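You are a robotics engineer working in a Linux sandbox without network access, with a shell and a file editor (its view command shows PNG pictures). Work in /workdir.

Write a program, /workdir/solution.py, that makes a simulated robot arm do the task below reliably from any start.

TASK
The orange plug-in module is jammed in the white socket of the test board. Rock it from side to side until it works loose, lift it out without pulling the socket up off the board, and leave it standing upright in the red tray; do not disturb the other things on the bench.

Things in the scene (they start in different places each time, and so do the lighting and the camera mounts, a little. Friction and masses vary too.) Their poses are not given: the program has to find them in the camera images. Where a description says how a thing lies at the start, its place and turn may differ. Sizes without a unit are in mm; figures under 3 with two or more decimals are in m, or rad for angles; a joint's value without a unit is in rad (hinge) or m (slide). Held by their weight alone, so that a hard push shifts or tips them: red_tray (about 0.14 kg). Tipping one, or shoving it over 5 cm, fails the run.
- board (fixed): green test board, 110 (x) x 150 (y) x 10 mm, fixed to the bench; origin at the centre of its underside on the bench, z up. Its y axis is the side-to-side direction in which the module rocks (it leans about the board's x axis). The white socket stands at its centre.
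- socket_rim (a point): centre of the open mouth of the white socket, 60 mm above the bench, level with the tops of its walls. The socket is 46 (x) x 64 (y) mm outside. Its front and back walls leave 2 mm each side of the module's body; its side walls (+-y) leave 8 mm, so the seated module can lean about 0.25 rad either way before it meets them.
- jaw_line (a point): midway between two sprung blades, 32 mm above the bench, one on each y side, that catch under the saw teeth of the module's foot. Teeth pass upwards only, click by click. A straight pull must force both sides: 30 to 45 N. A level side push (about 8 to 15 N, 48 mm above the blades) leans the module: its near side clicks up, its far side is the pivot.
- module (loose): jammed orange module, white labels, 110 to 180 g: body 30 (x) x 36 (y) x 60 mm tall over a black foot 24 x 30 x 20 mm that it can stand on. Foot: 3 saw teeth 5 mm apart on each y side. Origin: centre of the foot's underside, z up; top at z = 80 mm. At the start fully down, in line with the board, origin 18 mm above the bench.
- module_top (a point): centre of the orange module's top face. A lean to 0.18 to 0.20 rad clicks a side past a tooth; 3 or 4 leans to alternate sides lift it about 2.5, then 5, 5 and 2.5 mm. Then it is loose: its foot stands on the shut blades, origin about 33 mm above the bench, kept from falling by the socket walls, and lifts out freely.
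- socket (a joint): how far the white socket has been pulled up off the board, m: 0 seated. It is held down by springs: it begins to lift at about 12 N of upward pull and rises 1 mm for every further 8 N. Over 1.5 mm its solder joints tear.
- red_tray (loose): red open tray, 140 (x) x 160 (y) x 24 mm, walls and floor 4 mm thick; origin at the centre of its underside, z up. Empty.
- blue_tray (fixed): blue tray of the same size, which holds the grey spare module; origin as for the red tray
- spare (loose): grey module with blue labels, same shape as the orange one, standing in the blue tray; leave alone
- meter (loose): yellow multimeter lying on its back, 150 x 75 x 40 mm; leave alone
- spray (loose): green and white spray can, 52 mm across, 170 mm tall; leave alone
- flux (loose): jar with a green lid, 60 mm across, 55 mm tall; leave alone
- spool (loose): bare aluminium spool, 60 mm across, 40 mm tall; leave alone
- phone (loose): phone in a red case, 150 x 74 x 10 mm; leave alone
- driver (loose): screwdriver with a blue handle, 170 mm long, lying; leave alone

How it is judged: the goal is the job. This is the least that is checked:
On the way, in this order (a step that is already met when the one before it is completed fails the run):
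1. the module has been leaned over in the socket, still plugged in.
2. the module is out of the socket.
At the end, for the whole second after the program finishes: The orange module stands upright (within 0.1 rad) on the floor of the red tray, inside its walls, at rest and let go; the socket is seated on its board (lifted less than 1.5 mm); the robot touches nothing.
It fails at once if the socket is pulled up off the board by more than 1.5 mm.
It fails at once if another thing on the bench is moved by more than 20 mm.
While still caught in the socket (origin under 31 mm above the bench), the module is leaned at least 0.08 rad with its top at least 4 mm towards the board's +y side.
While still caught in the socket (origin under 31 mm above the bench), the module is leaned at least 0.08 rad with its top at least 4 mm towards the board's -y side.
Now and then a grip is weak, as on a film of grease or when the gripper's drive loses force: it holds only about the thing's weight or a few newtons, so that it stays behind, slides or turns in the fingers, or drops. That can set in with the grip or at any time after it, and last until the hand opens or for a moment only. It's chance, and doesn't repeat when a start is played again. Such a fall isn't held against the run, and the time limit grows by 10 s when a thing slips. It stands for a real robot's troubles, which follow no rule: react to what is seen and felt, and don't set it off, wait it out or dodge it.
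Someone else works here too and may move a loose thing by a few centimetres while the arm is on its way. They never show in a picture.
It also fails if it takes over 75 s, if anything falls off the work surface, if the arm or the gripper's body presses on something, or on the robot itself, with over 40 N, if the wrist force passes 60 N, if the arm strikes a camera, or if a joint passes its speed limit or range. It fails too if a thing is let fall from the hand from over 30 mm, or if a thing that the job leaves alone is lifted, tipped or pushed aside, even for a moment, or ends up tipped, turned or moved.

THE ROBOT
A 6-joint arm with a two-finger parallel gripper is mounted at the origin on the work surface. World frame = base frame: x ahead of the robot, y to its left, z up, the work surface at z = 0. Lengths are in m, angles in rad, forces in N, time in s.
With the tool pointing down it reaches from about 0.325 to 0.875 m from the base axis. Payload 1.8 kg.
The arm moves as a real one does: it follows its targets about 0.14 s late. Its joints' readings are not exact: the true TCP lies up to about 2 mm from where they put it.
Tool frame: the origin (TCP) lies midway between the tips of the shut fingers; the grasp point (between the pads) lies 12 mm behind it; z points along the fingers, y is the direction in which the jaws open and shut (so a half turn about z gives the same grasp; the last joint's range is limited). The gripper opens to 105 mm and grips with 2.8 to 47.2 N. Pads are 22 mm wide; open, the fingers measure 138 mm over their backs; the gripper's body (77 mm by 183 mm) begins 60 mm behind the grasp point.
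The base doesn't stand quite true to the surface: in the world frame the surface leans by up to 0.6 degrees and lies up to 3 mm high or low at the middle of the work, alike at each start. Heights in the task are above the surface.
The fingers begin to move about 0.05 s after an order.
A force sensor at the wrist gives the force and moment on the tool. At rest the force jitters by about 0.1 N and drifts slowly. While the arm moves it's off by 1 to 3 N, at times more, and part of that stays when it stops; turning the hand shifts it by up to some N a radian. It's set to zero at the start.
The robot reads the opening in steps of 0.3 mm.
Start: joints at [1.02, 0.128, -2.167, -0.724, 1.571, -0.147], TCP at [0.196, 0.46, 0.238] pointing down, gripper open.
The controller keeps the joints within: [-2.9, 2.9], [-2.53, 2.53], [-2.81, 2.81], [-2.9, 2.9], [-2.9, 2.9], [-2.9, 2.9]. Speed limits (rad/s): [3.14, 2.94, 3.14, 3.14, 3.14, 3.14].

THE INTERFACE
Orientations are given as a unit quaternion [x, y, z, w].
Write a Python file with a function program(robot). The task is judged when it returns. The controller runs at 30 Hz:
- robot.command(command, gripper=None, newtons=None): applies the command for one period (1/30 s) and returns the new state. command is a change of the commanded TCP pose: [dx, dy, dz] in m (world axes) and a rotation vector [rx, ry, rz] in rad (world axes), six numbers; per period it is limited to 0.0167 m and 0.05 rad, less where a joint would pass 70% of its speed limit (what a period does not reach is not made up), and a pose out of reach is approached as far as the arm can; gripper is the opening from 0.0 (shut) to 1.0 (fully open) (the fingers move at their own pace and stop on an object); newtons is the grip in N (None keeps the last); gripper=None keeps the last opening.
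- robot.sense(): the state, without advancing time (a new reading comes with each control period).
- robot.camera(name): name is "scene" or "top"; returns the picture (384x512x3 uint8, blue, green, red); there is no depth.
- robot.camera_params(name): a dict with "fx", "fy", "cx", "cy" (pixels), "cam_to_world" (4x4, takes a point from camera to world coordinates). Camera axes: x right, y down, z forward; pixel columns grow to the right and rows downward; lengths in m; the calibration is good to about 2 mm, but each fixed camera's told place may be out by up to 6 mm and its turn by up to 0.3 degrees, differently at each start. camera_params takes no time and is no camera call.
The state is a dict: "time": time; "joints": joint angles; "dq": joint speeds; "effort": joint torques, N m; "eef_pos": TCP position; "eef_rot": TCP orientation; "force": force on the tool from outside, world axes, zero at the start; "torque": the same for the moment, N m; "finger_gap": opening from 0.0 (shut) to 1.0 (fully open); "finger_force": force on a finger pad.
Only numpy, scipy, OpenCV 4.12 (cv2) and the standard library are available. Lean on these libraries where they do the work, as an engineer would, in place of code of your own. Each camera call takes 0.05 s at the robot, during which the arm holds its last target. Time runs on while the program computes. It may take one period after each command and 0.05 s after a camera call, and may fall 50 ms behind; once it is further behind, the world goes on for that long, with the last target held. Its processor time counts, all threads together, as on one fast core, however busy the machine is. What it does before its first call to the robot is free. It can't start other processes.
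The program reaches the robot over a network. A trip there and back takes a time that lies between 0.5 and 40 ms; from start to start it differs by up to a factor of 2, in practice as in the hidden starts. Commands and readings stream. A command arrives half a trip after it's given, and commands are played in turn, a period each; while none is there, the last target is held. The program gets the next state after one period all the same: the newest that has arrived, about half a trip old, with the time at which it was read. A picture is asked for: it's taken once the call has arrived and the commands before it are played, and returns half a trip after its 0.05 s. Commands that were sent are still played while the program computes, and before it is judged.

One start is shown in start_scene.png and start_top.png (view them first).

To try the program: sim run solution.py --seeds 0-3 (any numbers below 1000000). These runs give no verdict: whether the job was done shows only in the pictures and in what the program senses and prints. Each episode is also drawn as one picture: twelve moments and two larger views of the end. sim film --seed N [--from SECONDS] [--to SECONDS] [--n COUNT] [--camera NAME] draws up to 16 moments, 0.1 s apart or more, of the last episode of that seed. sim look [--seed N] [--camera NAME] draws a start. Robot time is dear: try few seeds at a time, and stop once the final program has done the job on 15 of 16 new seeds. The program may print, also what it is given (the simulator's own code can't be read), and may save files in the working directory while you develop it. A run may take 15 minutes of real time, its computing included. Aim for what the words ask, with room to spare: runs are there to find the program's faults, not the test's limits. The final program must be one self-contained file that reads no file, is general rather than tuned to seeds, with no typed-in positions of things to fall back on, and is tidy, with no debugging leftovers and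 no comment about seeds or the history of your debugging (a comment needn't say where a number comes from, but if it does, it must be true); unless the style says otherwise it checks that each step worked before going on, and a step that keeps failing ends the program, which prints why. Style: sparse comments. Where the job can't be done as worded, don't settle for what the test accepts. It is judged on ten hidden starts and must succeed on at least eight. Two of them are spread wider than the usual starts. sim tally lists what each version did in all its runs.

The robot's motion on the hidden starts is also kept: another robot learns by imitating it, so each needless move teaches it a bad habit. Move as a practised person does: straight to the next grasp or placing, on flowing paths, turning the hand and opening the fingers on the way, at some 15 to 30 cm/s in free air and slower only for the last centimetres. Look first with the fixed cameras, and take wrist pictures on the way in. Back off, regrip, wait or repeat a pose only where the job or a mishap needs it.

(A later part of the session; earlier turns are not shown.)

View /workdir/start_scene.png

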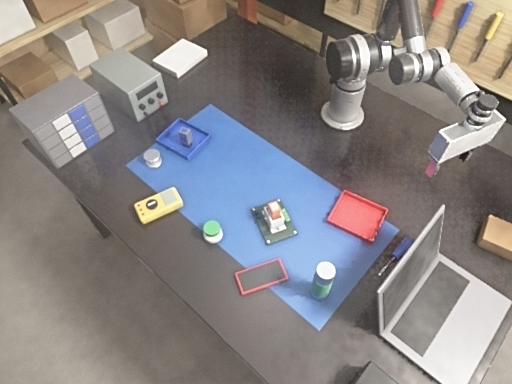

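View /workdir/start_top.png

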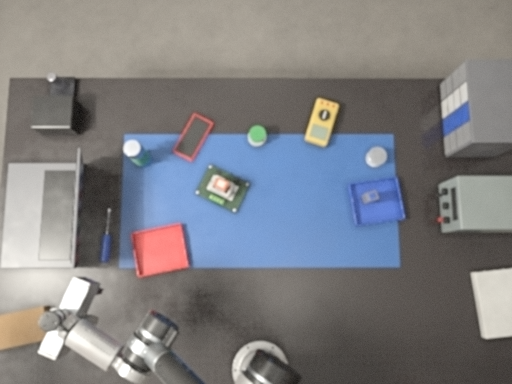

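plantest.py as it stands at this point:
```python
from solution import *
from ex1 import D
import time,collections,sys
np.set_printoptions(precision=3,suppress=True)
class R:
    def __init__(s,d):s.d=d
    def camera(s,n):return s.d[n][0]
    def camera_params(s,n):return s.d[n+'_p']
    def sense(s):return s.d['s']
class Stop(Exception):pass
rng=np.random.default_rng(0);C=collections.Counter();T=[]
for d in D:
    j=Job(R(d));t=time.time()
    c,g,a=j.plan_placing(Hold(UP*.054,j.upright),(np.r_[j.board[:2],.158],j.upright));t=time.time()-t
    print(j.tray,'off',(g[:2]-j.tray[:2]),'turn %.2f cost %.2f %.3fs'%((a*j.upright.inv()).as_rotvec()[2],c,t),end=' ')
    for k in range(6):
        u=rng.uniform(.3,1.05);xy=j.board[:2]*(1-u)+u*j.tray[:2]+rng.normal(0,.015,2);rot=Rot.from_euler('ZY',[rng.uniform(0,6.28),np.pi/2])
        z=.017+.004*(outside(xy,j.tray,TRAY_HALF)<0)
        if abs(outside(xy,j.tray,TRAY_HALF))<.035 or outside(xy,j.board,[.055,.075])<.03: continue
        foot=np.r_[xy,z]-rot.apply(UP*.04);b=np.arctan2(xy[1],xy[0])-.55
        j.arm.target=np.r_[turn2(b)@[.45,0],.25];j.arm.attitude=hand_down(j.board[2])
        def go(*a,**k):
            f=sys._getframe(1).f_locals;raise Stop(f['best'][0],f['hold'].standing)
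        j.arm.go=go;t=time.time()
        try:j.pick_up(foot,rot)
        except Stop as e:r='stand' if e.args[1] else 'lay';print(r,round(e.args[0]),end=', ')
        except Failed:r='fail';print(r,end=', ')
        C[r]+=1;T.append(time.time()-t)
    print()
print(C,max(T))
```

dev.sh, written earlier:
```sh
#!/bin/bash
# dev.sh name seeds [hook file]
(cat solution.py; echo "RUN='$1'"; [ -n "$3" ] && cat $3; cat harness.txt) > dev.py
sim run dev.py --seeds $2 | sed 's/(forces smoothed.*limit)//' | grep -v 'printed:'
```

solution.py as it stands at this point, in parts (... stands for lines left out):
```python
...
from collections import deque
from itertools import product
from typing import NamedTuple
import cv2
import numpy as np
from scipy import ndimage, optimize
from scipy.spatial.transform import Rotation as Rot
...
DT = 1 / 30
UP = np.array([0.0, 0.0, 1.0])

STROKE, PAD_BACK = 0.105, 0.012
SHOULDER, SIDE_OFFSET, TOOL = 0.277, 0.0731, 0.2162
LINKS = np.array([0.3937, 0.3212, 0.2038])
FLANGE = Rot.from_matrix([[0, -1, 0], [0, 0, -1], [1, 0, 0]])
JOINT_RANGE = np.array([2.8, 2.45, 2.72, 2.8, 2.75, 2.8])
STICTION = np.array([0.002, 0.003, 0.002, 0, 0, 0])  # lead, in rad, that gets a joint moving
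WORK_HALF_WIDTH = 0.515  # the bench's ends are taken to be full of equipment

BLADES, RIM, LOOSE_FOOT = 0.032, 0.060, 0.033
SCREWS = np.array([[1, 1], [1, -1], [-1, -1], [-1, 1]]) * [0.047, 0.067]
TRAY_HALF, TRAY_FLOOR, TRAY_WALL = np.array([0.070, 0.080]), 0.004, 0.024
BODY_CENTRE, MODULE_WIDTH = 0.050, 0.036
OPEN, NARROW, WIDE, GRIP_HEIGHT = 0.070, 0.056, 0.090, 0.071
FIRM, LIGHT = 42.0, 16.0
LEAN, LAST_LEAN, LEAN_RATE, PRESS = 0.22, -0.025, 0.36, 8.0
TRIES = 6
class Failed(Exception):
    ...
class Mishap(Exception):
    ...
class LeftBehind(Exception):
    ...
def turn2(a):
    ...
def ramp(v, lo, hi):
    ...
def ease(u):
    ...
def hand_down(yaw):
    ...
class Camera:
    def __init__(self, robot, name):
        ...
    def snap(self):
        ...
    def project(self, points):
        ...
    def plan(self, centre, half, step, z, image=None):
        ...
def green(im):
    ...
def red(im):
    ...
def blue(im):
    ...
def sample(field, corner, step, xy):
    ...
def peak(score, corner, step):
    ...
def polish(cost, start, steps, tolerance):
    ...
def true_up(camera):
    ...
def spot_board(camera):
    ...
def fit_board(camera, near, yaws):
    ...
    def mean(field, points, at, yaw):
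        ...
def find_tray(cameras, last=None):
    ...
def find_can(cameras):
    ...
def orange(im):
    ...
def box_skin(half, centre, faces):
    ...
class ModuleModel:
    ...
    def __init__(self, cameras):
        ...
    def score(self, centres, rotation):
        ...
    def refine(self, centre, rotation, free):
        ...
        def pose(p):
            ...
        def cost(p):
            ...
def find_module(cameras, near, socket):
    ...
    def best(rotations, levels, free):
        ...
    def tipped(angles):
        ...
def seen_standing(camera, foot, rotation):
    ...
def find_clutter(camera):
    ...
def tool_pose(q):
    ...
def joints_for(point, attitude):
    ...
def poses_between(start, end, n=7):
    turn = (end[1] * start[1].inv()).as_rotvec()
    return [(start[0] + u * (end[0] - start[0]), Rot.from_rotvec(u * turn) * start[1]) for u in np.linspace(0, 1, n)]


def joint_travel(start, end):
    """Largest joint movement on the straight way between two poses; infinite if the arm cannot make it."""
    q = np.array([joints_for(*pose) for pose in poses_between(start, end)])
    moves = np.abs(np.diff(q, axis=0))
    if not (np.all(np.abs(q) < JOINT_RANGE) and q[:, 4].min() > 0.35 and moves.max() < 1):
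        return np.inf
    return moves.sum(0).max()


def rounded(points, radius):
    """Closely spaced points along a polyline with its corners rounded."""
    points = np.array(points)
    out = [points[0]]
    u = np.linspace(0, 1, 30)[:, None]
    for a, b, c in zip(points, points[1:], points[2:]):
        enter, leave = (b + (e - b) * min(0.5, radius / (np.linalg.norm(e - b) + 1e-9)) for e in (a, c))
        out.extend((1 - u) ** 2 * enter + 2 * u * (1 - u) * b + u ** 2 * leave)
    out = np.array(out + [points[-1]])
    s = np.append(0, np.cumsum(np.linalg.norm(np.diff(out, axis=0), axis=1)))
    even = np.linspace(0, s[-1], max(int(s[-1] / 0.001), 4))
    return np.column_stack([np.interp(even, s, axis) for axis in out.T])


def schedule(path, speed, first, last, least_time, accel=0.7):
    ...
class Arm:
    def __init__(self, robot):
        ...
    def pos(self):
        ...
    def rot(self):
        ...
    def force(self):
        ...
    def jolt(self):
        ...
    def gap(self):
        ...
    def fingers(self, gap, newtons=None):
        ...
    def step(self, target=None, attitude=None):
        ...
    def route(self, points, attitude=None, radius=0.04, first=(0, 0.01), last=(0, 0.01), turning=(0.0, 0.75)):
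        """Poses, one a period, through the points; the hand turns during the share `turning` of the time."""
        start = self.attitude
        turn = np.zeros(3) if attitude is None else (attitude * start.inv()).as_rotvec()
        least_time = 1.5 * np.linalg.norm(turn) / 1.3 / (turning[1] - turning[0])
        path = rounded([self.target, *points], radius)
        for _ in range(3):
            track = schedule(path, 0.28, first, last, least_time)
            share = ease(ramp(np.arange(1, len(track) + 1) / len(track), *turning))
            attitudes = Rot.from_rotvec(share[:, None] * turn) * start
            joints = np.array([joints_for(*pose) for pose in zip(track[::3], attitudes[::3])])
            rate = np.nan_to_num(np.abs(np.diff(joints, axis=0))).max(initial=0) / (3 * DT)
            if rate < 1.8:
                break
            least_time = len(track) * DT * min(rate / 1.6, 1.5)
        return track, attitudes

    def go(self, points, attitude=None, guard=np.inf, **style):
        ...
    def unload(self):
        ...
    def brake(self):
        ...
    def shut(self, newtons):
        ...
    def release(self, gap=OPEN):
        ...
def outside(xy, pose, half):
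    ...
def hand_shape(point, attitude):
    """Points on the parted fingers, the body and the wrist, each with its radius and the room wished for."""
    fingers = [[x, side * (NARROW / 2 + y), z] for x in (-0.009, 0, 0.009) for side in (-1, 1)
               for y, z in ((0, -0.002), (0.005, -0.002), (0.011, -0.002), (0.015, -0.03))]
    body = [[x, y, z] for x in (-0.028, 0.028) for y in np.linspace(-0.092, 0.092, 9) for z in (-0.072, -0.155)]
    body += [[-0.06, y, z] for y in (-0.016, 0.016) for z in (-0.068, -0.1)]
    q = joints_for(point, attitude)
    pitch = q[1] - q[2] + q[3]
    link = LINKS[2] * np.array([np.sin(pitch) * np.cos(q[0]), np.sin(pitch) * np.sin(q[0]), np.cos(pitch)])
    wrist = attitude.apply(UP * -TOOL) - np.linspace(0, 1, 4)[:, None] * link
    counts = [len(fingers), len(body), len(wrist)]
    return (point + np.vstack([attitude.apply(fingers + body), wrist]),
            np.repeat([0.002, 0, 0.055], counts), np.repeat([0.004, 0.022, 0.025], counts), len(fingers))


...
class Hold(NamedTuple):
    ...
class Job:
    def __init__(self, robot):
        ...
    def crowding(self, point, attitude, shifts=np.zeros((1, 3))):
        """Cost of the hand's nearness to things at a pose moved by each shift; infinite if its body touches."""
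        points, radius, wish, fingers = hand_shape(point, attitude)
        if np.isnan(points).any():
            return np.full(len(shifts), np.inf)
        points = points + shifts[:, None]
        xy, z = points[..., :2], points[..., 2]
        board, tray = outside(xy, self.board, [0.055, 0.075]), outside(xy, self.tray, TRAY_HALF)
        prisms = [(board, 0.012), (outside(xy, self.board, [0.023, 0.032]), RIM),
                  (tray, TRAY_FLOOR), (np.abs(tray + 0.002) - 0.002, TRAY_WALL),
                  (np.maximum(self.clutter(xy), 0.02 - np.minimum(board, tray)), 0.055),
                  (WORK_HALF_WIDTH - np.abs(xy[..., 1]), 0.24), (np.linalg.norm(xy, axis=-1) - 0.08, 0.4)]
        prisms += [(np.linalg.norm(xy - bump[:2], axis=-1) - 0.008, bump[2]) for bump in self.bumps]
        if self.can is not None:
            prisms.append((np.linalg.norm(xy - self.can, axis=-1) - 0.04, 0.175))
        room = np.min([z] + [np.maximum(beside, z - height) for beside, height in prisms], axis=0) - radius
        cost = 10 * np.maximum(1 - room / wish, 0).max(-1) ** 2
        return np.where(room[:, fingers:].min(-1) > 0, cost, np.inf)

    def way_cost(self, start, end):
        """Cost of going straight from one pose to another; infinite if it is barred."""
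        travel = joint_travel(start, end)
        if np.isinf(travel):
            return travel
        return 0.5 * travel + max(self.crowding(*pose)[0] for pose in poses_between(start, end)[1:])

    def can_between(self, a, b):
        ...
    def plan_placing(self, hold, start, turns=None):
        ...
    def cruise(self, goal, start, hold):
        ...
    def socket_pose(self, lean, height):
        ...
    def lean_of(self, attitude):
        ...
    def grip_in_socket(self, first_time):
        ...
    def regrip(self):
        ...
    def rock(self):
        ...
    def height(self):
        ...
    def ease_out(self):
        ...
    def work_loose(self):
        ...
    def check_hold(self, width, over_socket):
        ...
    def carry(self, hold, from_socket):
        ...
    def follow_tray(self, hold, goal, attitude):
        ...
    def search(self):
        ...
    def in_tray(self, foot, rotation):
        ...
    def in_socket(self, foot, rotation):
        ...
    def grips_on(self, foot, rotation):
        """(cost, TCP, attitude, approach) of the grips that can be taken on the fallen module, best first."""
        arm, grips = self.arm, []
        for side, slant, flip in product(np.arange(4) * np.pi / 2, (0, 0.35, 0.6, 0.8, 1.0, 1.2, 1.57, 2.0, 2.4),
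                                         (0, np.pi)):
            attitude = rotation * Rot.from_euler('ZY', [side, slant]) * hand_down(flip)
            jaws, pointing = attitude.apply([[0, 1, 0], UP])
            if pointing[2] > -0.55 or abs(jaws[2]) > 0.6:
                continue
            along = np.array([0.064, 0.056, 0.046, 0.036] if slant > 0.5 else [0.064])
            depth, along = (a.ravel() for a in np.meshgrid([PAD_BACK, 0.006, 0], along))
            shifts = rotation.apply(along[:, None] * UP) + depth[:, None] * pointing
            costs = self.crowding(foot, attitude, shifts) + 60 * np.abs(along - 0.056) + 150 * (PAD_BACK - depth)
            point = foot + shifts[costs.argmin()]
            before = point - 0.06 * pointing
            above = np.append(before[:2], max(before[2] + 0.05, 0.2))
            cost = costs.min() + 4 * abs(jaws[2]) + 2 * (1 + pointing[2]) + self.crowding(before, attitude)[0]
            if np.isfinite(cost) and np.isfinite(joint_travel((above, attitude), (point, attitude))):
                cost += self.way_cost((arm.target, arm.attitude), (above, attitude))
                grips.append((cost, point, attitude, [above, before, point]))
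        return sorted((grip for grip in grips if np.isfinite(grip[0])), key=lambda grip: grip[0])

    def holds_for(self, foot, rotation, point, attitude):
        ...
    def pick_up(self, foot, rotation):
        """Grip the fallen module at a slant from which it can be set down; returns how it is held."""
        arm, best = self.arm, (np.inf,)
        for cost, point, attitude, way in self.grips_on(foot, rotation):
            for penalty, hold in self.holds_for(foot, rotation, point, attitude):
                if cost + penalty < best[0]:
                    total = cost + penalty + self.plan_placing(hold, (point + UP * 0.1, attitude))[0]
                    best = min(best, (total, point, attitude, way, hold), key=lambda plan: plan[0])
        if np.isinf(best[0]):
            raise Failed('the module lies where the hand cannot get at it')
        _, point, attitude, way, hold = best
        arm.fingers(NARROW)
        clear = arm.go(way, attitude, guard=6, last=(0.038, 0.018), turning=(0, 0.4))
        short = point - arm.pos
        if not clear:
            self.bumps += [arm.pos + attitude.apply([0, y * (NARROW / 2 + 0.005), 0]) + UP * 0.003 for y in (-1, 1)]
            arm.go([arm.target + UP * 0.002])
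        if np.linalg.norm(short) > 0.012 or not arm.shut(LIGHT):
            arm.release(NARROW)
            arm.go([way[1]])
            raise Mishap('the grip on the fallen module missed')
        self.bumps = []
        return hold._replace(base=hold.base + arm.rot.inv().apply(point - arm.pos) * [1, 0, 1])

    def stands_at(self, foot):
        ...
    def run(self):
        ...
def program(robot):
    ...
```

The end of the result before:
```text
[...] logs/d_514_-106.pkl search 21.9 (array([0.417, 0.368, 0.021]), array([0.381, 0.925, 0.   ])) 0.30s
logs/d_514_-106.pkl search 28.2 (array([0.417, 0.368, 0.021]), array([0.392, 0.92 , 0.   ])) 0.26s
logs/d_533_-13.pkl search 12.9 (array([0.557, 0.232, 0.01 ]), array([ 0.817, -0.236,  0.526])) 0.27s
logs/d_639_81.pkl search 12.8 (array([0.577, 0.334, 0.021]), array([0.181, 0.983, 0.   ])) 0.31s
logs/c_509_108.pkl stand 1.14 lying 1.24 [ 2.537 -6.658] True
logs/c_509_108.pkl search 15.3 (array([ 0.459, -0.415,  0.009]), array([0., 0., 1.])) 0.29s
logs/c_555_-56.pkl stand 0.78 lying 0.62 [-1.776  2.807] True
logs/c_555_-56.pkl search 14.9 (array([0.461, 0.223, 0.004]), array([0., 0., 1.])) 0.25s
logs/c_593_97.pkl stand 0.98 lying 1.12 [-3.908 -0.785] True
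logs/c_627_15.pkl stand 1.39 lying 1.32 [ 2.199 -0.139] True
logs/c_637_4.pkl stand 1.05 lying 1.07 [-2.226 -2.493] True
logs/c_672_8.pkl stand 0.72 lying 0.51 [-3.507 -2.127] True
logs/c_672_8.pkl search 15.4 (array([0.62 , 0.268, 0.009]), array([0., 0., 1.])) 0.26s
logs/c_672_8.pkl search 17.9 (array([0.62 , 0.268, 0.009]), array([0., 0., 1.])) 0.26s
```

```bash
cd /workdir; python3 - <<'E'
s=open('solution.py').read()
def rep(a,b):
    global s
    assert s.count(a)==1,(a,s.count(a))
    s=s.replace(a,b)
rep("[2.8, 2.45, 2.72, 2.8, 2.75, 2.8]","[2.8, 2.45, 2.78, 2.8, 2.75, 2.8]")
rep("TRIES = 6","TRIES, TOUCH = 6, 1000.0")
rep("moved by each shift; infinite if its body touches.","moved by each shift; over TOUCH if its body touches.")
rep("return np.where(room[:, fingers:].min(-1) > 0, cost, np.inf)","return cost + TOUCH * (room[:, fingers:].min(-1) < 0)")
rep("np.abs(xy[..., 1]), 0.24)","np.abs(xy[..., 1]), 0.225)")
rep("np.repeat([0.002, 0, 0.055], counts)","np.append(np.repeat([0.002, 0], counts[:2]), [0.038, 0.045, 0.045, 0.06])")
rep("            np.append(np.repeat([0.002, 0], counts[:2]), [0.038, 0.045, 0.045, 0.06]), np.repeat","            np.append(np.repeat([0.002, 0], counts[:2]), [0.038, 0.045, 0.045, 0.06]),\n            np.repeat")
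rep("if np.isfinite(cost) and np.isfinite(joint_travel((above","if cost < TOUCH and np.isfinite(joint_travel((above")
rep("if np.isfinite(grip[0]))","if grip[0] < TOUCH)")
rep("arm, best = self.arm, (np.inf,)","arm, best = self.arm, (TOUCH,)")
rep("if np.isinf(best[0]):","if best[0] >= TOUCH:")
rep('''def rounded(''','''def round_base(points, least=0.37):
    """The polyline, bowed outwards where it would pass closer to the base than the arm can fold."""
    out = [points[0]]
    for a, b in zip(points, points[1:]):
        d = b - a
        u = -(a[:2] @ d[:2]) / (d[:2] @ d[:2] + 1e-12)
        nearest = a + u * d
        radius = np.linalg.norm(nearest[:2])
        if 0.1 < u < 0.9 and radius < least:
            out.append(np.append(nearest[:2] * (least + 0.015) / radius, nearest[2]))
        out.append(b)
    return out


def rounded(''')
rep("rounded([self.target, *points], radius)","rounded(round_base([self.target, *points]), radius)")
rep('''    return [(start[0] + u * (end[0] - start[0]), Rot.from_rotvec(u * turn) * start[1]) for u in np.linspace(0, 1, n)]''',
'''    path = rounded(round_base([start[0], end[0]]), 0.04)
    return [(path[round(u * (len(path) - 1))], Rot.from_rotvec(u * turn) * start[1]) for u in np.linspace(0, 1, n)]''')
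rep("on the straight way between","on the direct way between")
rep("Cost of going straight from one pose to another; infinite if it is barred.","Cost of going directly from one pose to another; infinite if the arm cannot make it.")
open('solution.py','w').write(s)
E
python3 plantest.py | tail -1; python3 - <<'E'
exec(open('plantest.py').read().split("rng=")[0])
j=Job(R(D[0]))
for b,tr in (((.585,0,.45),(.45,.48,0)),((.585,0,-.8),(.52,.5,.5)),((.4,.2,.8),(.25,-.3,0)),((.38,.2,-.9),(.22,-.45,.6)),((.7,0,.9),(.72,-.3,0)),((.5,0,.9),(.58,.42,0))):
    j.board=np.array(b);j.tray=np.array(tr);up=hand_down(b[2]);t=time.time()
    c,g,a=j.plan_placing(Hold(UP*.054,up),(np.r_[b[:2],.158],up));print(tr,c,g,a and (a*up.inv()).as_rotvec()[2],time.time()-t)
E
./dev.sh e 10-12 drop.txt
cat > weak.txt <<'E'
_n={'on':None,'over':False,'t0':None}
def hook(s,tag,c,g,n):
    j=s.job;t=j.arm.state['time']
    if tag=='rock' and _n['t0'] is None:_n['t0']=t
    delay=[0,1.5,3.2,4.7][round(j.board[0]*1000)%4]
    if _n['t0'] is not None and t>=_n['t0']+delay and not _n['over']:
        if not _n['on']:_n['on']=1;print('weak at',round(t,1),tag)
        if g>.3:_n['over']=True
        else: return c,g,2.8
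    return c,g,n
E
./dev.sh w 0-3 weak.txt; python3 plot.py logs/w_*
```

View /workdir/z1.png

```text
Counter({'stand': 50, 'lay': 3, 'fail': 1}) 0.3589813709259033
(0.45, 0.48, 0) 3.4921767277399 [0.45  0.45  0.058] 1.0471975511965976 0.03477978706359863
(0.52, 0.5, 0.5) 8.80801752660377 [0.513 0.462 0.058] 2.356194490192345 0.061957597732543945
(0.25, -0.3, 0) 0.681906519668265 [ 0.25  -0.3    0.058] 0.0 0.010382413864135742
(0.22, -0.45, 0.6) 1.714996615759545 [ 0.221 -0.431  0.058] -0.2617993877991494 0.017535924911499023
(0.72, -0.3, 0) 0.19201374410497057 [ 0.72  -0.3    0.058] 0.0 0.0038182735443115234
(0.58, 0.42, 0) 1.2248993863849695 [0.556 0.405 0.058] 0.0 0.010532140731811523
seed 10: ran (14.57 s, 0.46 s of it while the program computed)
  peaks : {'wrist_N': 29.48, 'joint_speed': 0.19}
    Mishap: the module slipped out of the fingers.
    Stopped: the module lies where the hand cannot get at it.
    rise 14.1 carry Fz max 1.0 logs/e_639_81.pkl board [ 0.639  0.081 -0.355] tray [ 0.552  0.404 -0.07 ] pull 4.6 press 27.7 side 12.7
seed 11: ran (61.18 s, 2.4 s of it while the program computed)
  peaks : {'wrist_N': 26.98, 'joint_speed': 0.4}
    Mishap: the module slipped out of the fingers.
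    Mishap: the grip on the fallen module missed.
    Mishap: the grip on the fallen module missed.
    Mishap: the grip on the fallen module missed.
    The module is not yet seen standing in the tray; looking closer.
    Mishap: the module slipped out of the fingers.
    Stopped: the module could not be stood in the tray.
    rise 14.3 carry Fz max 6.9 logs/e_514_-106.pkl board [ 0.514 -0.106 -0.465] tray [0.396 0.4   0.03 ] pull 3.4 press 26.6 side 10.8
seed 12: ran (24.72 s, 0.53 s of it while the program computed)
  peaks : {'wrist_N': 33.0, 'joint_speed': 0.35}
    Mishap: the module slipped out of the fingers.
    The module stands in the red tray.
    rise 14.4 carry Fz max 7.1 logs/e_416_160.pkl board [ 0.416  0.16  -0.328] tray [0.616 0.22  0.03 ] pull 9.0 press 33.9 side 12.2
seed 10 drawn, picture: /workdir/pics/film_38_10.png
seed 11 drawn, picture: /workdir/pics/film_38_11.png
seed 12 drawn, picture: /workdir/pics/film_38_12.png
3 run
seed 0: ran (20.81 s, 0.12 s of it while the program computed)
  peaks : {'wrist_N': 29.65, 'joint_speed': 0.26}
    weak at 5.3 rock
    The grip slipped while rocking; taking a new hold.
    The module is still caught; rocking again.
    The grip slipped while rocking; taking a new hold.
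    The module stands in the red tray.
    rise 10.8 carry Fz max 7.4 logs/w_585_-39.pkl board [ 0.585 -0.039 -0.482] tray [ 0.436 -0.256 -0.27 ] pull 8.7 press 24.6 side 18.9
seed 1: ran (16.75 s, 0.15 s of it while the program computed)
  peaks : {'wrist_N': 32.21, 'joint_speed': 0.25}
    weak at 5.3 rock
    The grip slipped while rocking; taking a new hold.
    The module stands in the red tray.
    rise 11.7 carry Fz max 11.8 logs/w_585_-19.pkl board [ 0.585 -0.019  0.449] tray [0.56  0.376 0.03 ] pull 6.5 press 34.0 side 13.2
seed 2: ran (15.58 s, 0.14 s of it while the program computed)
  peaks : {'wrist_N': 25.15, 'joint_speed': 0.25}; upsets: ['red_tray was moved 19 mm at 11.1 s']
    weak at 5.1 rock
    The grip slipped while rocking; taking a new hold.
    The module stands in the red tray.
    rise 8.7 carry Fz max 0.0 logs/w_581_57.pkl board [ 0.581  0.057 -0.409] tray [ 0.464 -0.376 -0.17 ] pull 9.1 press 26.0 side 11.8
seed 3: ran (32.24 s, 0.07 s of it while the program computed)
  peaks : {'wrist_N': 40.15, 'joint_speed': 0.25}
    weak at 6.9 rock
    The grip slipped while rocking; taking a new hold.
    The module is still caught; rocking again.
    The module is still caught; rocking again.
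    The module is still caught; rocking again.
    The module is still caught; rocking again.
    The module is still caught; rocking again.
    Stopped: the module does not come loose.
    rise 5.7 carry Fz max 0.0 logs/w_478_-55.pkl board [ 0.478 -0.055  0.08 ] tray [ 0.388 -0.396  0.03 ] pull 13.0 press 33.7 side 23.3
seed 0 drawn, picture: /workdir/pics/film_42_0.png
seed 1 drawn, picture: /workdir/pics/film_42_1.png
seed 2 drawn, picture: /workdir/pics/film_42_2.png
seed 3 drawn, picture: /workdir/pics/film_42_3.png
4 run
```

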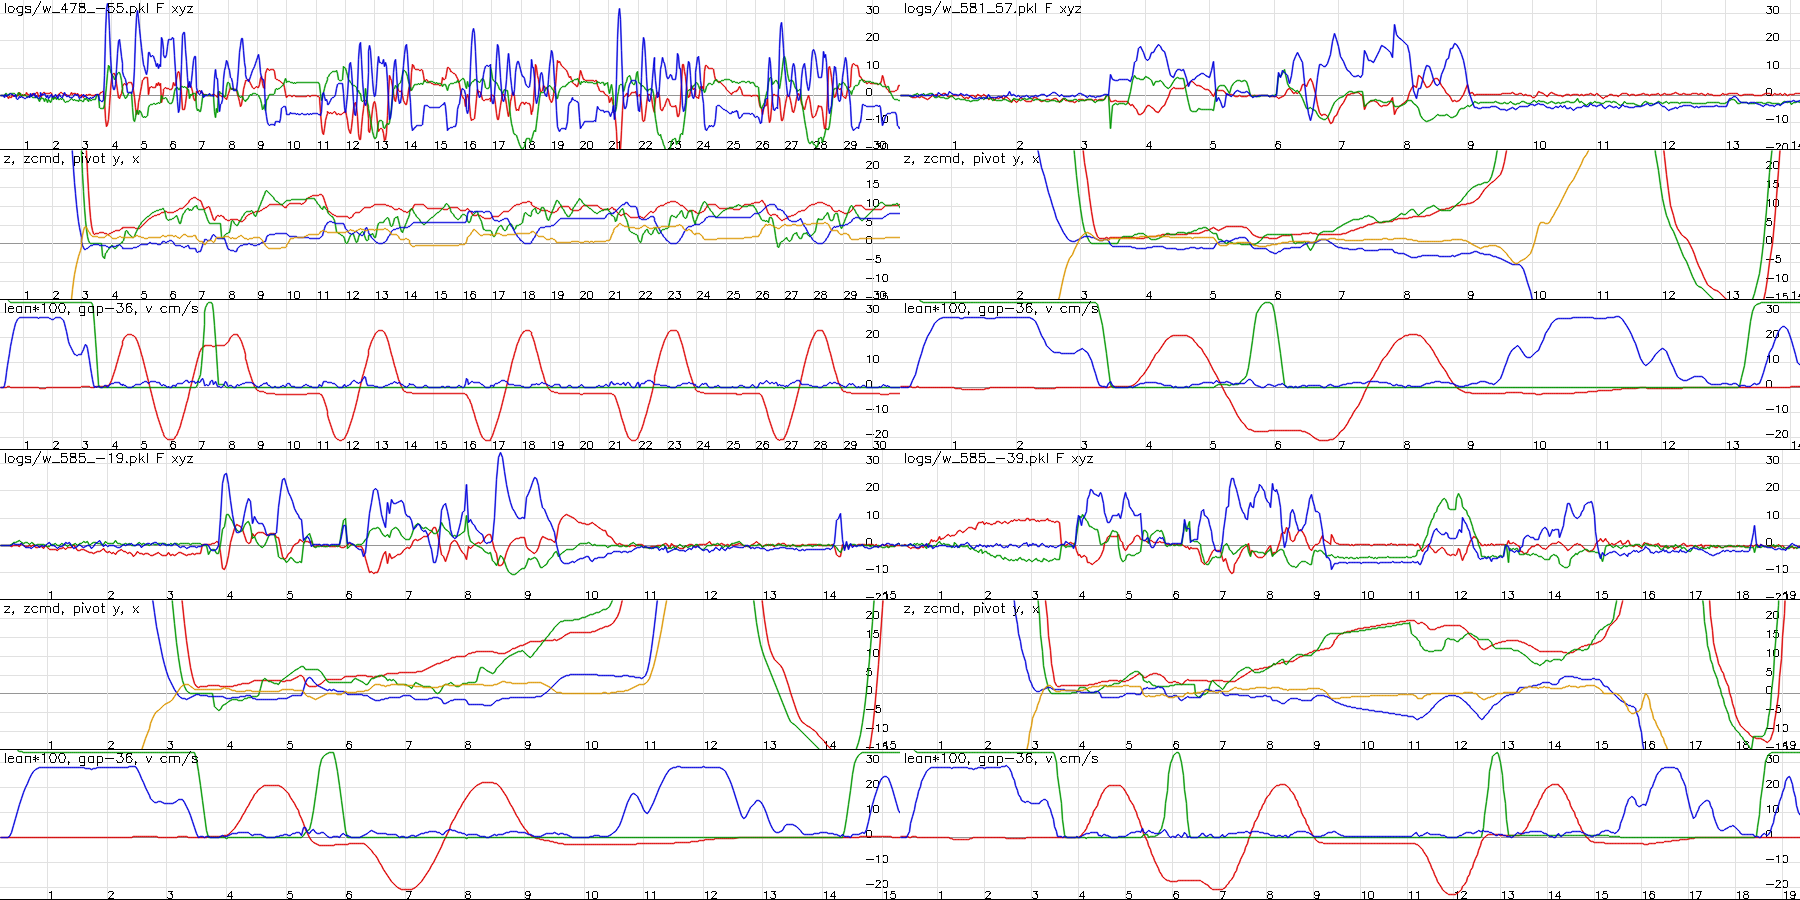

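```bash
cd /workdir; cat > seg.py <<'E'
import pickle,sys,numpy as np,itertools
from scipy.spatial.transform import Rotation as Rot
np.set_printoptions(precision=2,suppress=True,linewidth=200,floatmode='fixed')
d=pickle.load(open(sys.argv[1],'rb'))
for k,g in itertools.groupby(d['L'],key=lambda s:(s['tag'],s['g'])):
    g=list(g);s=g[-1];R=Rot.from_quat(s['eef_rot']);F=np.array([x['force'] for x in g])
    print('%.1f-%.1f'%(g[0]['time'],s['time']),k[0],'%.2f'%k[1],(s['eef_pos']*1000).round(),(s['cp']*1000).round(),R.apply([0,0,1]),R.apply([0,1,0]),'dF',np.abs(F-np.median(F,0)).max(0),'gap %.1f'%(s['finger_gap']*105))
E
python3 seg.py logs/e_514*;python3 off.py logs/e_514*
```

View /workdir/z2.png

```text
0.2-3.5 grip_in_socket 0.67 [ 516.00 -106.00   78.00] [ 514.00 -106.00   71.00] [ 0.00 -0.00 -1.00] [-0.45 -0.89 -0.00] dF [1.59 2.19 1.72] gap 70.1
3.5-3.9 grip_in_socket 0.00 [ 515.00 -107.00   74.00] [ 514.00 -106.00   71.00] [ 0.00 -0.01 -1.00] [-0.45 -0.89  0.00] dF [5.80 9.21 5.85] gap 35.8
3.9-8.3 rock 0.00 [ 514.00 -108.00   88.00] [ 513.00 -110.00   89.00] [ 0.00  0.00 -1.00] [-0.45 -0.89 -0.00] dF [ 7.69  8.84 15.03] gap 35.8
8.4-8.7 ease_out 0.00 [ 514.00 -108.00   92.00] [ 513.00 -110.00   95.00] [ 0.01  0.02 -1.00] [-0.45 -0.89 -0.02] dF [ 2.99  3.02 15.71] gap 35.8
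8.7-11.0 carry 0.00 [419.00 304.00 142.00] [413.00 339.00 137.00] [ 0.00  0.01 -1.00] [-0.45 -0.89 -0.01] dF [2.20 1.90 2.69] gap 35.8
11.1-11.1 carry 0.42 [415.00 322.00 141.00] [410.00 355.00 137.00] [ 0.00  0.00 -1.00] [-0.45 -0.89 -0.00] dF [0.11 0.03 0.16] gap 36.5
11.1-11.3 carry 0.00 [407.00 361.00 139.00] [404.00 382.00 134.00] [ 0.00  0.00 -1.00] [-0.45 -0.89 -0.00] dF [0.64 1.00 0.36] gap 29.3
11.3-11.4 check_hold 0.00 [403.00 377.00 138.00] [403.00 389.00 134.00] [ 0.00  0.00 -1.00] [-0.45 -0.89 -0.00] dF [0.33 0.17 0.18] gap 11.1
11.4-13.4 search 0.67 [442.00  94.00 252.00] [441.00  90.00 250.00] [ 0.01 -0.00 -1.00] [-0.50 -0.87 -0.00] dF [1.08 1.29 1.56] gap 70.1
13.9-18.8 pick_up 0.53 [437.00 404.00  68.00] [435.00 402.00  68.00] [ 0.01  0.01 -1.00] [ 0.96 -0.30  0.01] dF [ 6.29  5.67 10.85] gap 55.9
18.8-21.2 search 0.67 [442.00  93.00 252.00] [441.00  88.00 250.00] [ 0.00  0.00 -1.00] [ 0.87 -0.50  0.00] dF [1.10 1.07 1.17] gap 70.1
21.6-25.9 pick_up 0.53 [437.00 417.00  63.00] [438.00 410.00  64.00] [ 0.13  0.40 -0.91] [ 0.95 -0.30  0.01] dF [ 4.42  6.61 11.00] gap 55.9
25.9-28.3 search 0.67 [437.00 100.00 247.00] [440.00  95.00 250.00] [-0.00  0.01 -1.00] [ 0.87 -0.50 -0.01] dF [0.99 1.68 1.62] gap 70.1
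28.8-33.2 pick_up 0.53 [443.00 424.00  67.00] [441.00 422.00  68.00] [ 0.01  0.00 -1.00] [ 0.96 -0.28  0.01] dF [ 6.25  4.62 15.51] gap 55.9
33.3-35.7 search 0.67 [440.00  99.00 252.00] [440.00  95.00 250.00] [ 0.00  0.00 -1.00] [ 0.87 -0.50  0.00] dF [1.03 1.42 1.61] gap 70.1
36.1-40.6 pick_up 0.53 [440.00 422.00  26.00] [440.00 422.00  28.00] [ 0.00  0.00 -1.00] [ 0.96 -0.26  0.00] dF [ 6.50  5.88 14.42] gap 55.9
40.6-40.9 pick_up 0.00 [441.00 422.00  27.00] [440.00 422.00  28.00] [ 0.00 -0.00 -1.00] [ 0.96 -0.26  0.00] dF [9.78 3.69 6.80] gap 30.0
40.9-47.7 carry 0.00 [407.00 386.00  27.00] [406.00 386.00  27.00] [ 0.00 -0.00 -1.00] [-0.92 -0.39 -0.00] dF [ 2.29  6.67 16.22] gap 30.0
47.7-48.7 carry 0.53 [408.00 387.00 126.00] [406.00 386.00 127.00] [ 0.01  0.00 -1.00] [-0.92 -0.39 -0.01] dF [2.09 3.01 8.53] gap 55.9
48.7-50.7 search 0.67 [443.00  99.00 254.00] [440.00  93.00 250.00] [ 0.01 -0.00 -1.00] [-0.87 -0.49 -0.01] dF [1.11 1.06 1.47] gap 70.1
51.6-55.9 pick_up 0.53 [402.00 397.00  18.00] [402.00 397.00  16.00] [-0.24  0.65 -0.72] [-0.94 -0.34  0.00] dF [2.14 3.15 1.45] gap 55.9
56.0-56.2 pick_up 0.00 [402.00 398.00  16.00] [402.00 397.00  16.00] [-0.24  0.65 -0.72] [-0.94 -0.34  0.00] dF [2.05 1.07 0.86] gap 30.0
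56.3-57.1 carry 0.00 [403.00 398.00  53.00] [402.00 397.00  65.00] [-0.24  0.65 -0.72] [-0.94 -0.34 -0.00] dF [0.92 1.32 0.99] gap 15.1
57.1-57.2 check_hold 0.00 [403.00 398.00  64.00] [402.00 397.00  71.00] [-0.24  0.65 -0.72] [-0.94 -0.34 -0.00] dF [0.05 0.17 0.26] gap 1.9
57.2-59.5 search 0.67 [435.00 112.00 249.00] [438.00 102.00 250.00] [-0.01  0.01 -1.00] [-0.86 -0.50  0.00] dF [2.28 2.09 1.27] gap 70.1
logs/e_514_-106.pkl search 13.4 (array([0.425, 0.368, 0.02 ]), array([0.297, 0.955, 0.   ])) 0.24s
logs/e_514_-106.pkl search 21.2 (array([0.424, 0.368, 0.021]), array([0.31 , 0.951, 0.   ])) 0.24s
logs/e_514_-106.pkl search 28.3 (array([0.425, 0.368, 0.02 ]), array([0.283, 0.959, 0.   ])) 0.23s
logs/e_514_-106.pkl search 35.7 (array([0.426, 0.368, 0.02 ]), array([0.264, 0.964, 0.   ])) 0.24s
logs/e_514_-106.pkl search 50.8 (array([0.385, 0.442, 0.024]), array([ 0.341, -0.94 ,  0.   ])) 0.24s
logs/e_514_-106.pkl search 59.5 (array([0.391, 0.442, 0.023]), array([ 0.28, -0.96,  0.  ])) 0.24s
```

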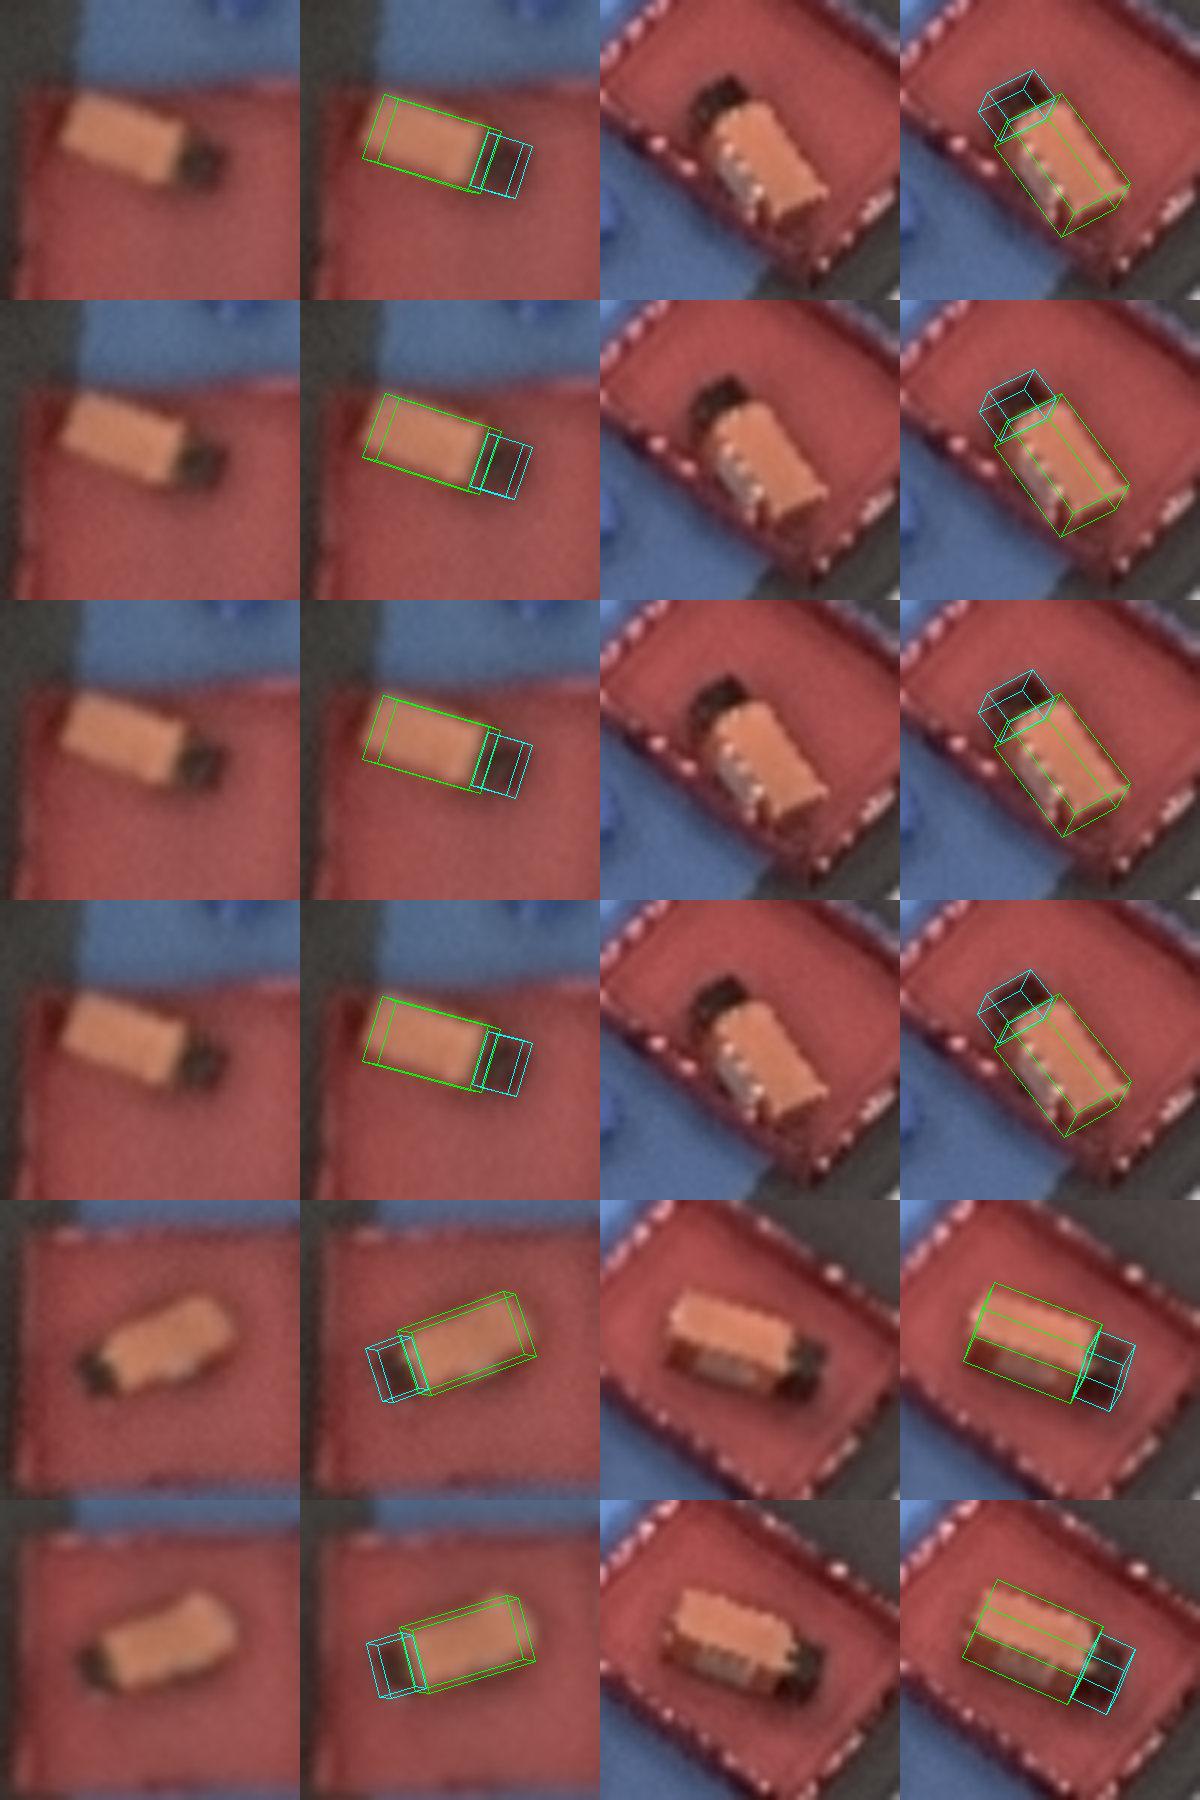

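```bash
cd /workdir; sim tally | tail -8; python3 - <<'E'
import pickle,numpy as np
np.set_printoptions(precision=2,suppress=True,linewidth=200,floatmode='fixed')
d=pickle.load(open('logs/e_514_-106.pkl','rb'))
for s in d['L']:
    if 55.9<s['time']<57.2 or 16.9<s['time']<18.3: print('%.2f'%s['time'],s['tag'],s['eef_pos']*1000,s['force']-s['zero'],'%.1f %.1f'%(s['finger_gap']*105,s['finger_force']))
E
```

```text
version 3, e1.py: 1 runs, on seeds 0; peak wrist force 25 N, highest fall 0 mm, largest shift of a thing to be left alone 0 mm
version 4, dev.py: 4 runs, on seeds 0-3; peak wrist force 38 N, highest fall 0 mm, largest shift of a thing to be left alone 0 mm
version 5, dev.py: 4 runs, on seeds 2-5; peak wrist force 42 N, highest fall 0 mm, largest shift of a thing to be left alone 0 mm
version 6, dev.py: 6 runs, on seeds 4-9; peak wrist force 29 N, highest fall 0 mm, largest shift of a thing to be left alone 0 mm
version 7, dev.py: 4 runs, on seeds 10-13; peak wrist force 62 N, highest fall 63 mm, largest shift of a thing to be left alone 0 mm
version 8, dev.py: 3 runs, on seeds 10-12; peak wrist force 33 N, highest fall 55 mm, largest shift of a thing to be left alone 0 mm
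version 9, dev.py: 4 runs, on seeds 0-3; peak wrist force 40 N, highest fall 0 mm, largest shift of a thing to be left alone 0 mm
The program as it stands hasn't run.
16.91 pick_up [436.21 402.25  45.61] [ 1.99 -1.96  0.30] 55.9 0.0
16.94 pick_up [436.15 402.44  45.21] [ 2.08 -2.16  0.19] 55.9 0.0
16.98 pick_up [436.07 402.55  44.72] [ 2.04 -2.15  0.06] 55.9 0.0
17.01 pick_up [435.98 402.63  44.15] [ 2.04 -2.27  0.14] 55.9 0.0
17.04 pick_up [435.87 402.64  43.48] [ 1.85 -2.45 -0.09] 55.9 0.0
17.07 pick_up [435.76 402.63  42.78] [ 1.72 -2.48  0.14] 55.9 0.0
17.11 pick_up [435.65 402.60  42.04] [ 1.73 -2.22  0.04] 55.9 0.0
17.14 pick_up [435.54 402.56  41.31] [ 2.01 -2.73  0.12] 55.9 0.0
17.18 pick_up [435.34 402.63  40.59] [ 1.76 -2.81  0.10] 55.9 0.0
17.21 pick_up [435.25 402.59  39.89] [ 1.88 -2.68  0.05] 55.9 0.0
17.24 pick_up [435.18 402.54  39.23] [ 1.96 -2.33  0.35] 55.9 0.0
17.27 pick_up [435.11 402.49  38.59] [ 1.72 -2.42 -0.04] 55.9 0.0
17.31 pick_up [435.05 402.45  37.98] [ 1.69 -2.43  0.07] 55.9 0.0
17.34 pick_up [435.00 402.42  37.39] [ 1.72 -2.49  0.13] 55.9 0.0
17.38 pick_up [434.94 402.38  36.82] [ 1.60 -2.37  0.11] 55.9 0.0
17.41 pick_up [434.90 402.34  36.26] [ 1.89 -2.34  0.37] 55.9 0.0
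17.44 pick_up [434.85 402.31  35.71] [ 1.87 -2.37  0.21] 55.9 0.0
17.48 pick_up [434.80 402.27  35.15] [ 2.09 -2.40  0.04] 55.9 0.0
17.51 pick_up [434.76 402.24  34.61] [ 2.06 -2.35 -0.09] 55.9 0.0
17.54 pick_up [434.71 402.21  34.06] [ 2.27 -2.44 -0.08] 55.9 0.0
17.57 pick_up [434.66 402.17  33.51] [ 2.24 -2.15 -0.01] 55.9 0.0
17.61 pick_up [434.60 402.14  32.96] [ 2.51 -2.31  0.18] 55.9 0.0
17.64 pick_up [434.55 402.10  32.40] [ 2.60 -2.40  0.13] 55.9 0.0
17.68 pick_up [434.50 402.06  31.86] [ 2.46 -2.47  0.00] 55.9 0.0
17.71 pick_up [434.44 402.02  31.30] [ 2.25 -2.44 -0.03] 55.9 0.0
17.74 pick_up [434.38 401.98  30.75] [ 2.24 -2.45  0.22] 55.9 0.0
17.77 pick_up [434.34 401.94  30.20] [ 1.96 -2.17  0.26] 55.9 0.0
17.81 pick_up [434.28 401.90  29.65] [ 2.45 -2.28  0.34] 55.9 0.0
17.84 pick_up [434.22 401.86  29.10] [ 2.11 -2.43  0.08] 55.9 0.0
17.88 pick_up [434.16 401.81  28.54] [ 1.93 -2.43  0.34] 55.9 0.0
17.91 pick_up [434.10 401.77  27.99] [ 1.89 -2.20  0.52] 55.9 0.0
17.94 pick_up [434.04 401.73  27.44] [ 1.81 -2.32  0.49] 55.9 0.0
17.98 pick_up [434.17 401.80  27.16] [-3.18 -5.70  8.54] 55.9 4.1
18.01 pick_up [434.53 401.98  27.06] [-3.30 -7.83 10.59] 55.9 5.1
18.04 pick_up [434.77 402.16  26.99] [-2.18 -7.18 11.01] 55.9 5.7
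18.07 pick_up [434.76 402.28  27.02] [-4.78 -5.13 10.18] 55.9 4.9
18.11 pick_up [434.81 402.28  27.03] [-2.89 -4.91  8.59] 55.9 4.2
18.14 pick_up [434.81 402.28  27.03] [-2.68 -4.62  8.61] 55.9 4.1
18.18 pick_up [434.80 402.29  27.03] [-2.89 -4.79  8.70] 55.9 4.2
18.21 pick_up [434.80 402.28  27.03] [-2.97 -4.81  8.64] 55.9 4.3
18.24 pick_up [434.80 402.28  27.03] [-2.73 -4.89  8.55] 55.9 4.2
18.27 pick_up [434.80 402.28  27.03] [-2.76 -4.61  8.52] 55.9 4.2
55.93 pick_up [402.28 396.66  17.59] [-6.24  0.81 -7.99] 55.9 0.0
55.97 pick_up [402.12 396.96  17.18] [-6.52  0.72 -7.65] 55.9 0.0
56.00 pick_up [401.95 397.19  16.81] [-6.49  0.61 -7.67] 55.3 0.0
56.03 pick_up [401.82 397.33  16.53] [-6.44  0.75 -7.71] 51.9 0.0
56.07 pick_up [401.76 397.41  16.39] [-6.18  0.82 -7.47] 47.0 0.0
56.10 pick_up [401.75 397.47  16.36] [-6.50  0.62 -7.44] 41.4 0.0
56.13 pick_up [401.79 397.49  16.41] [-0.05  0.12 -0.02] 35.2 0.0
56.17 pick_up [401.81 397.49  16.41] [ 1.99 -1.10 -0.40] 30.0 16.9
56.20 pick_up [401.82 397.50  16.43] [-0.06 -0.02 -0.99] 30.0 15.9
56.23 pick_up [401.82 397.50  16.42] [ 0.20 -0.14 -0.84] 30.0 15.9
56.27 carry [401.83 397.50  16.43] [ 0.06 -0.07 -0.93] 30.0 15.9
56.30 carry [401.82 397.51  16.43] [ 0.15 -0.05 -1.02] 30.0 15.9
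56.33 carry [401.81 397.52  16.45] [ 0.37  1.54 -0.26] 30.0 16.0
56.37 carry [401.83 397.52  16.45] [ 0.06  0.23 -0.38] 30.0 7.7
56.40 carry [401.82 397.52  16.45] [-0.06  0.17 -0.52] 30.0 6.5
56.43 carry [401.82 397.52  16.45] [-0.18  0.19 -0.48] 30.0 6.2
56.47 carry [401.82 397.52  16.45] [-0.13  0.26 -0.46] 30.0 6.2
56.50 carry [401.82 397.52  16.45] [-0.07  0.29 -0.46] 30.0 6.2
56.53 carry [401.88 397.53  16.61] [-0.98 -0.33 -1.53] 30.0 6.2
56.57 carry [402.23 397.68  17.37] [-0.81 -0.11 -1.35] 30.0 6.2
56.60 carry [402.80 397.90  18.65] [-0.67  0.17 -0.31] 30.0 6.2
56.63 carry [403.30 398.10  20.07] [-0.63  0.07 -0.92] 30.0 6.2
56.67 carry [403.94 398.34  21.91] [-0.17  0.48 -0.55] 30.0 6.2
56.70 carry [404.21 398.45  23.94] [-0.39  0.37 -0.35] 30.0 6.2
56.73 carry [404.20 398.45  26.10] [ 0.12  0.63 -0.52] 30.0 6.2
56.77 carry [404.11 398.41  28.41] [ 0.54  0.69 -0.64] 30.0 6.2
56.80 carry [403.97 398.35  30.80] [ 0.31  0.23 -0.24] 30.0 6.2
56.83 carry [403.78 398.28  33.24] [ 0.40  0.25 -0.74] 30.0 6.2
56.87 carry [403.58 398.20  35.73] [-0.22 -0.10 -0.78] 30.0 6.2
56.90 carry [403.37 398.12  38.31] [ 0.18 -0.06 -0.84] 30.0 6.2
56.93 carry [403.17 398.04  40.99] [-0.11  0.71 -0.68] 29.7 6.2
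56.97 carry [402.99 397.97  43.78] [ 0.30  0.39 -0.67] 29.7 6.1
57.00 carry [402.82 397.90  46.71] [ 0.71  0.57 -0.42] 29.3 6.1
57.03 carry [402.67 397.84  49.80] [-0.12  0.11 -0.58] 27.2 5.3
57.07 carry [402.56 397.80  53.07] [ 0.22 -0.40  0.35] 15.1 0.0
57.10 check_hold [402.54 397.80  56.55] [ 0.00 -0.23  0.19] 7.4 0.0
57.13 check_hold [402.58 397.82  60.21] [ 0.05 -0.05 -0.20] 3.7 0.0
57.17 check_hold [402.72 397.87  63.97] [-0.04 -0.29  0.06] 1.9 0.0
```

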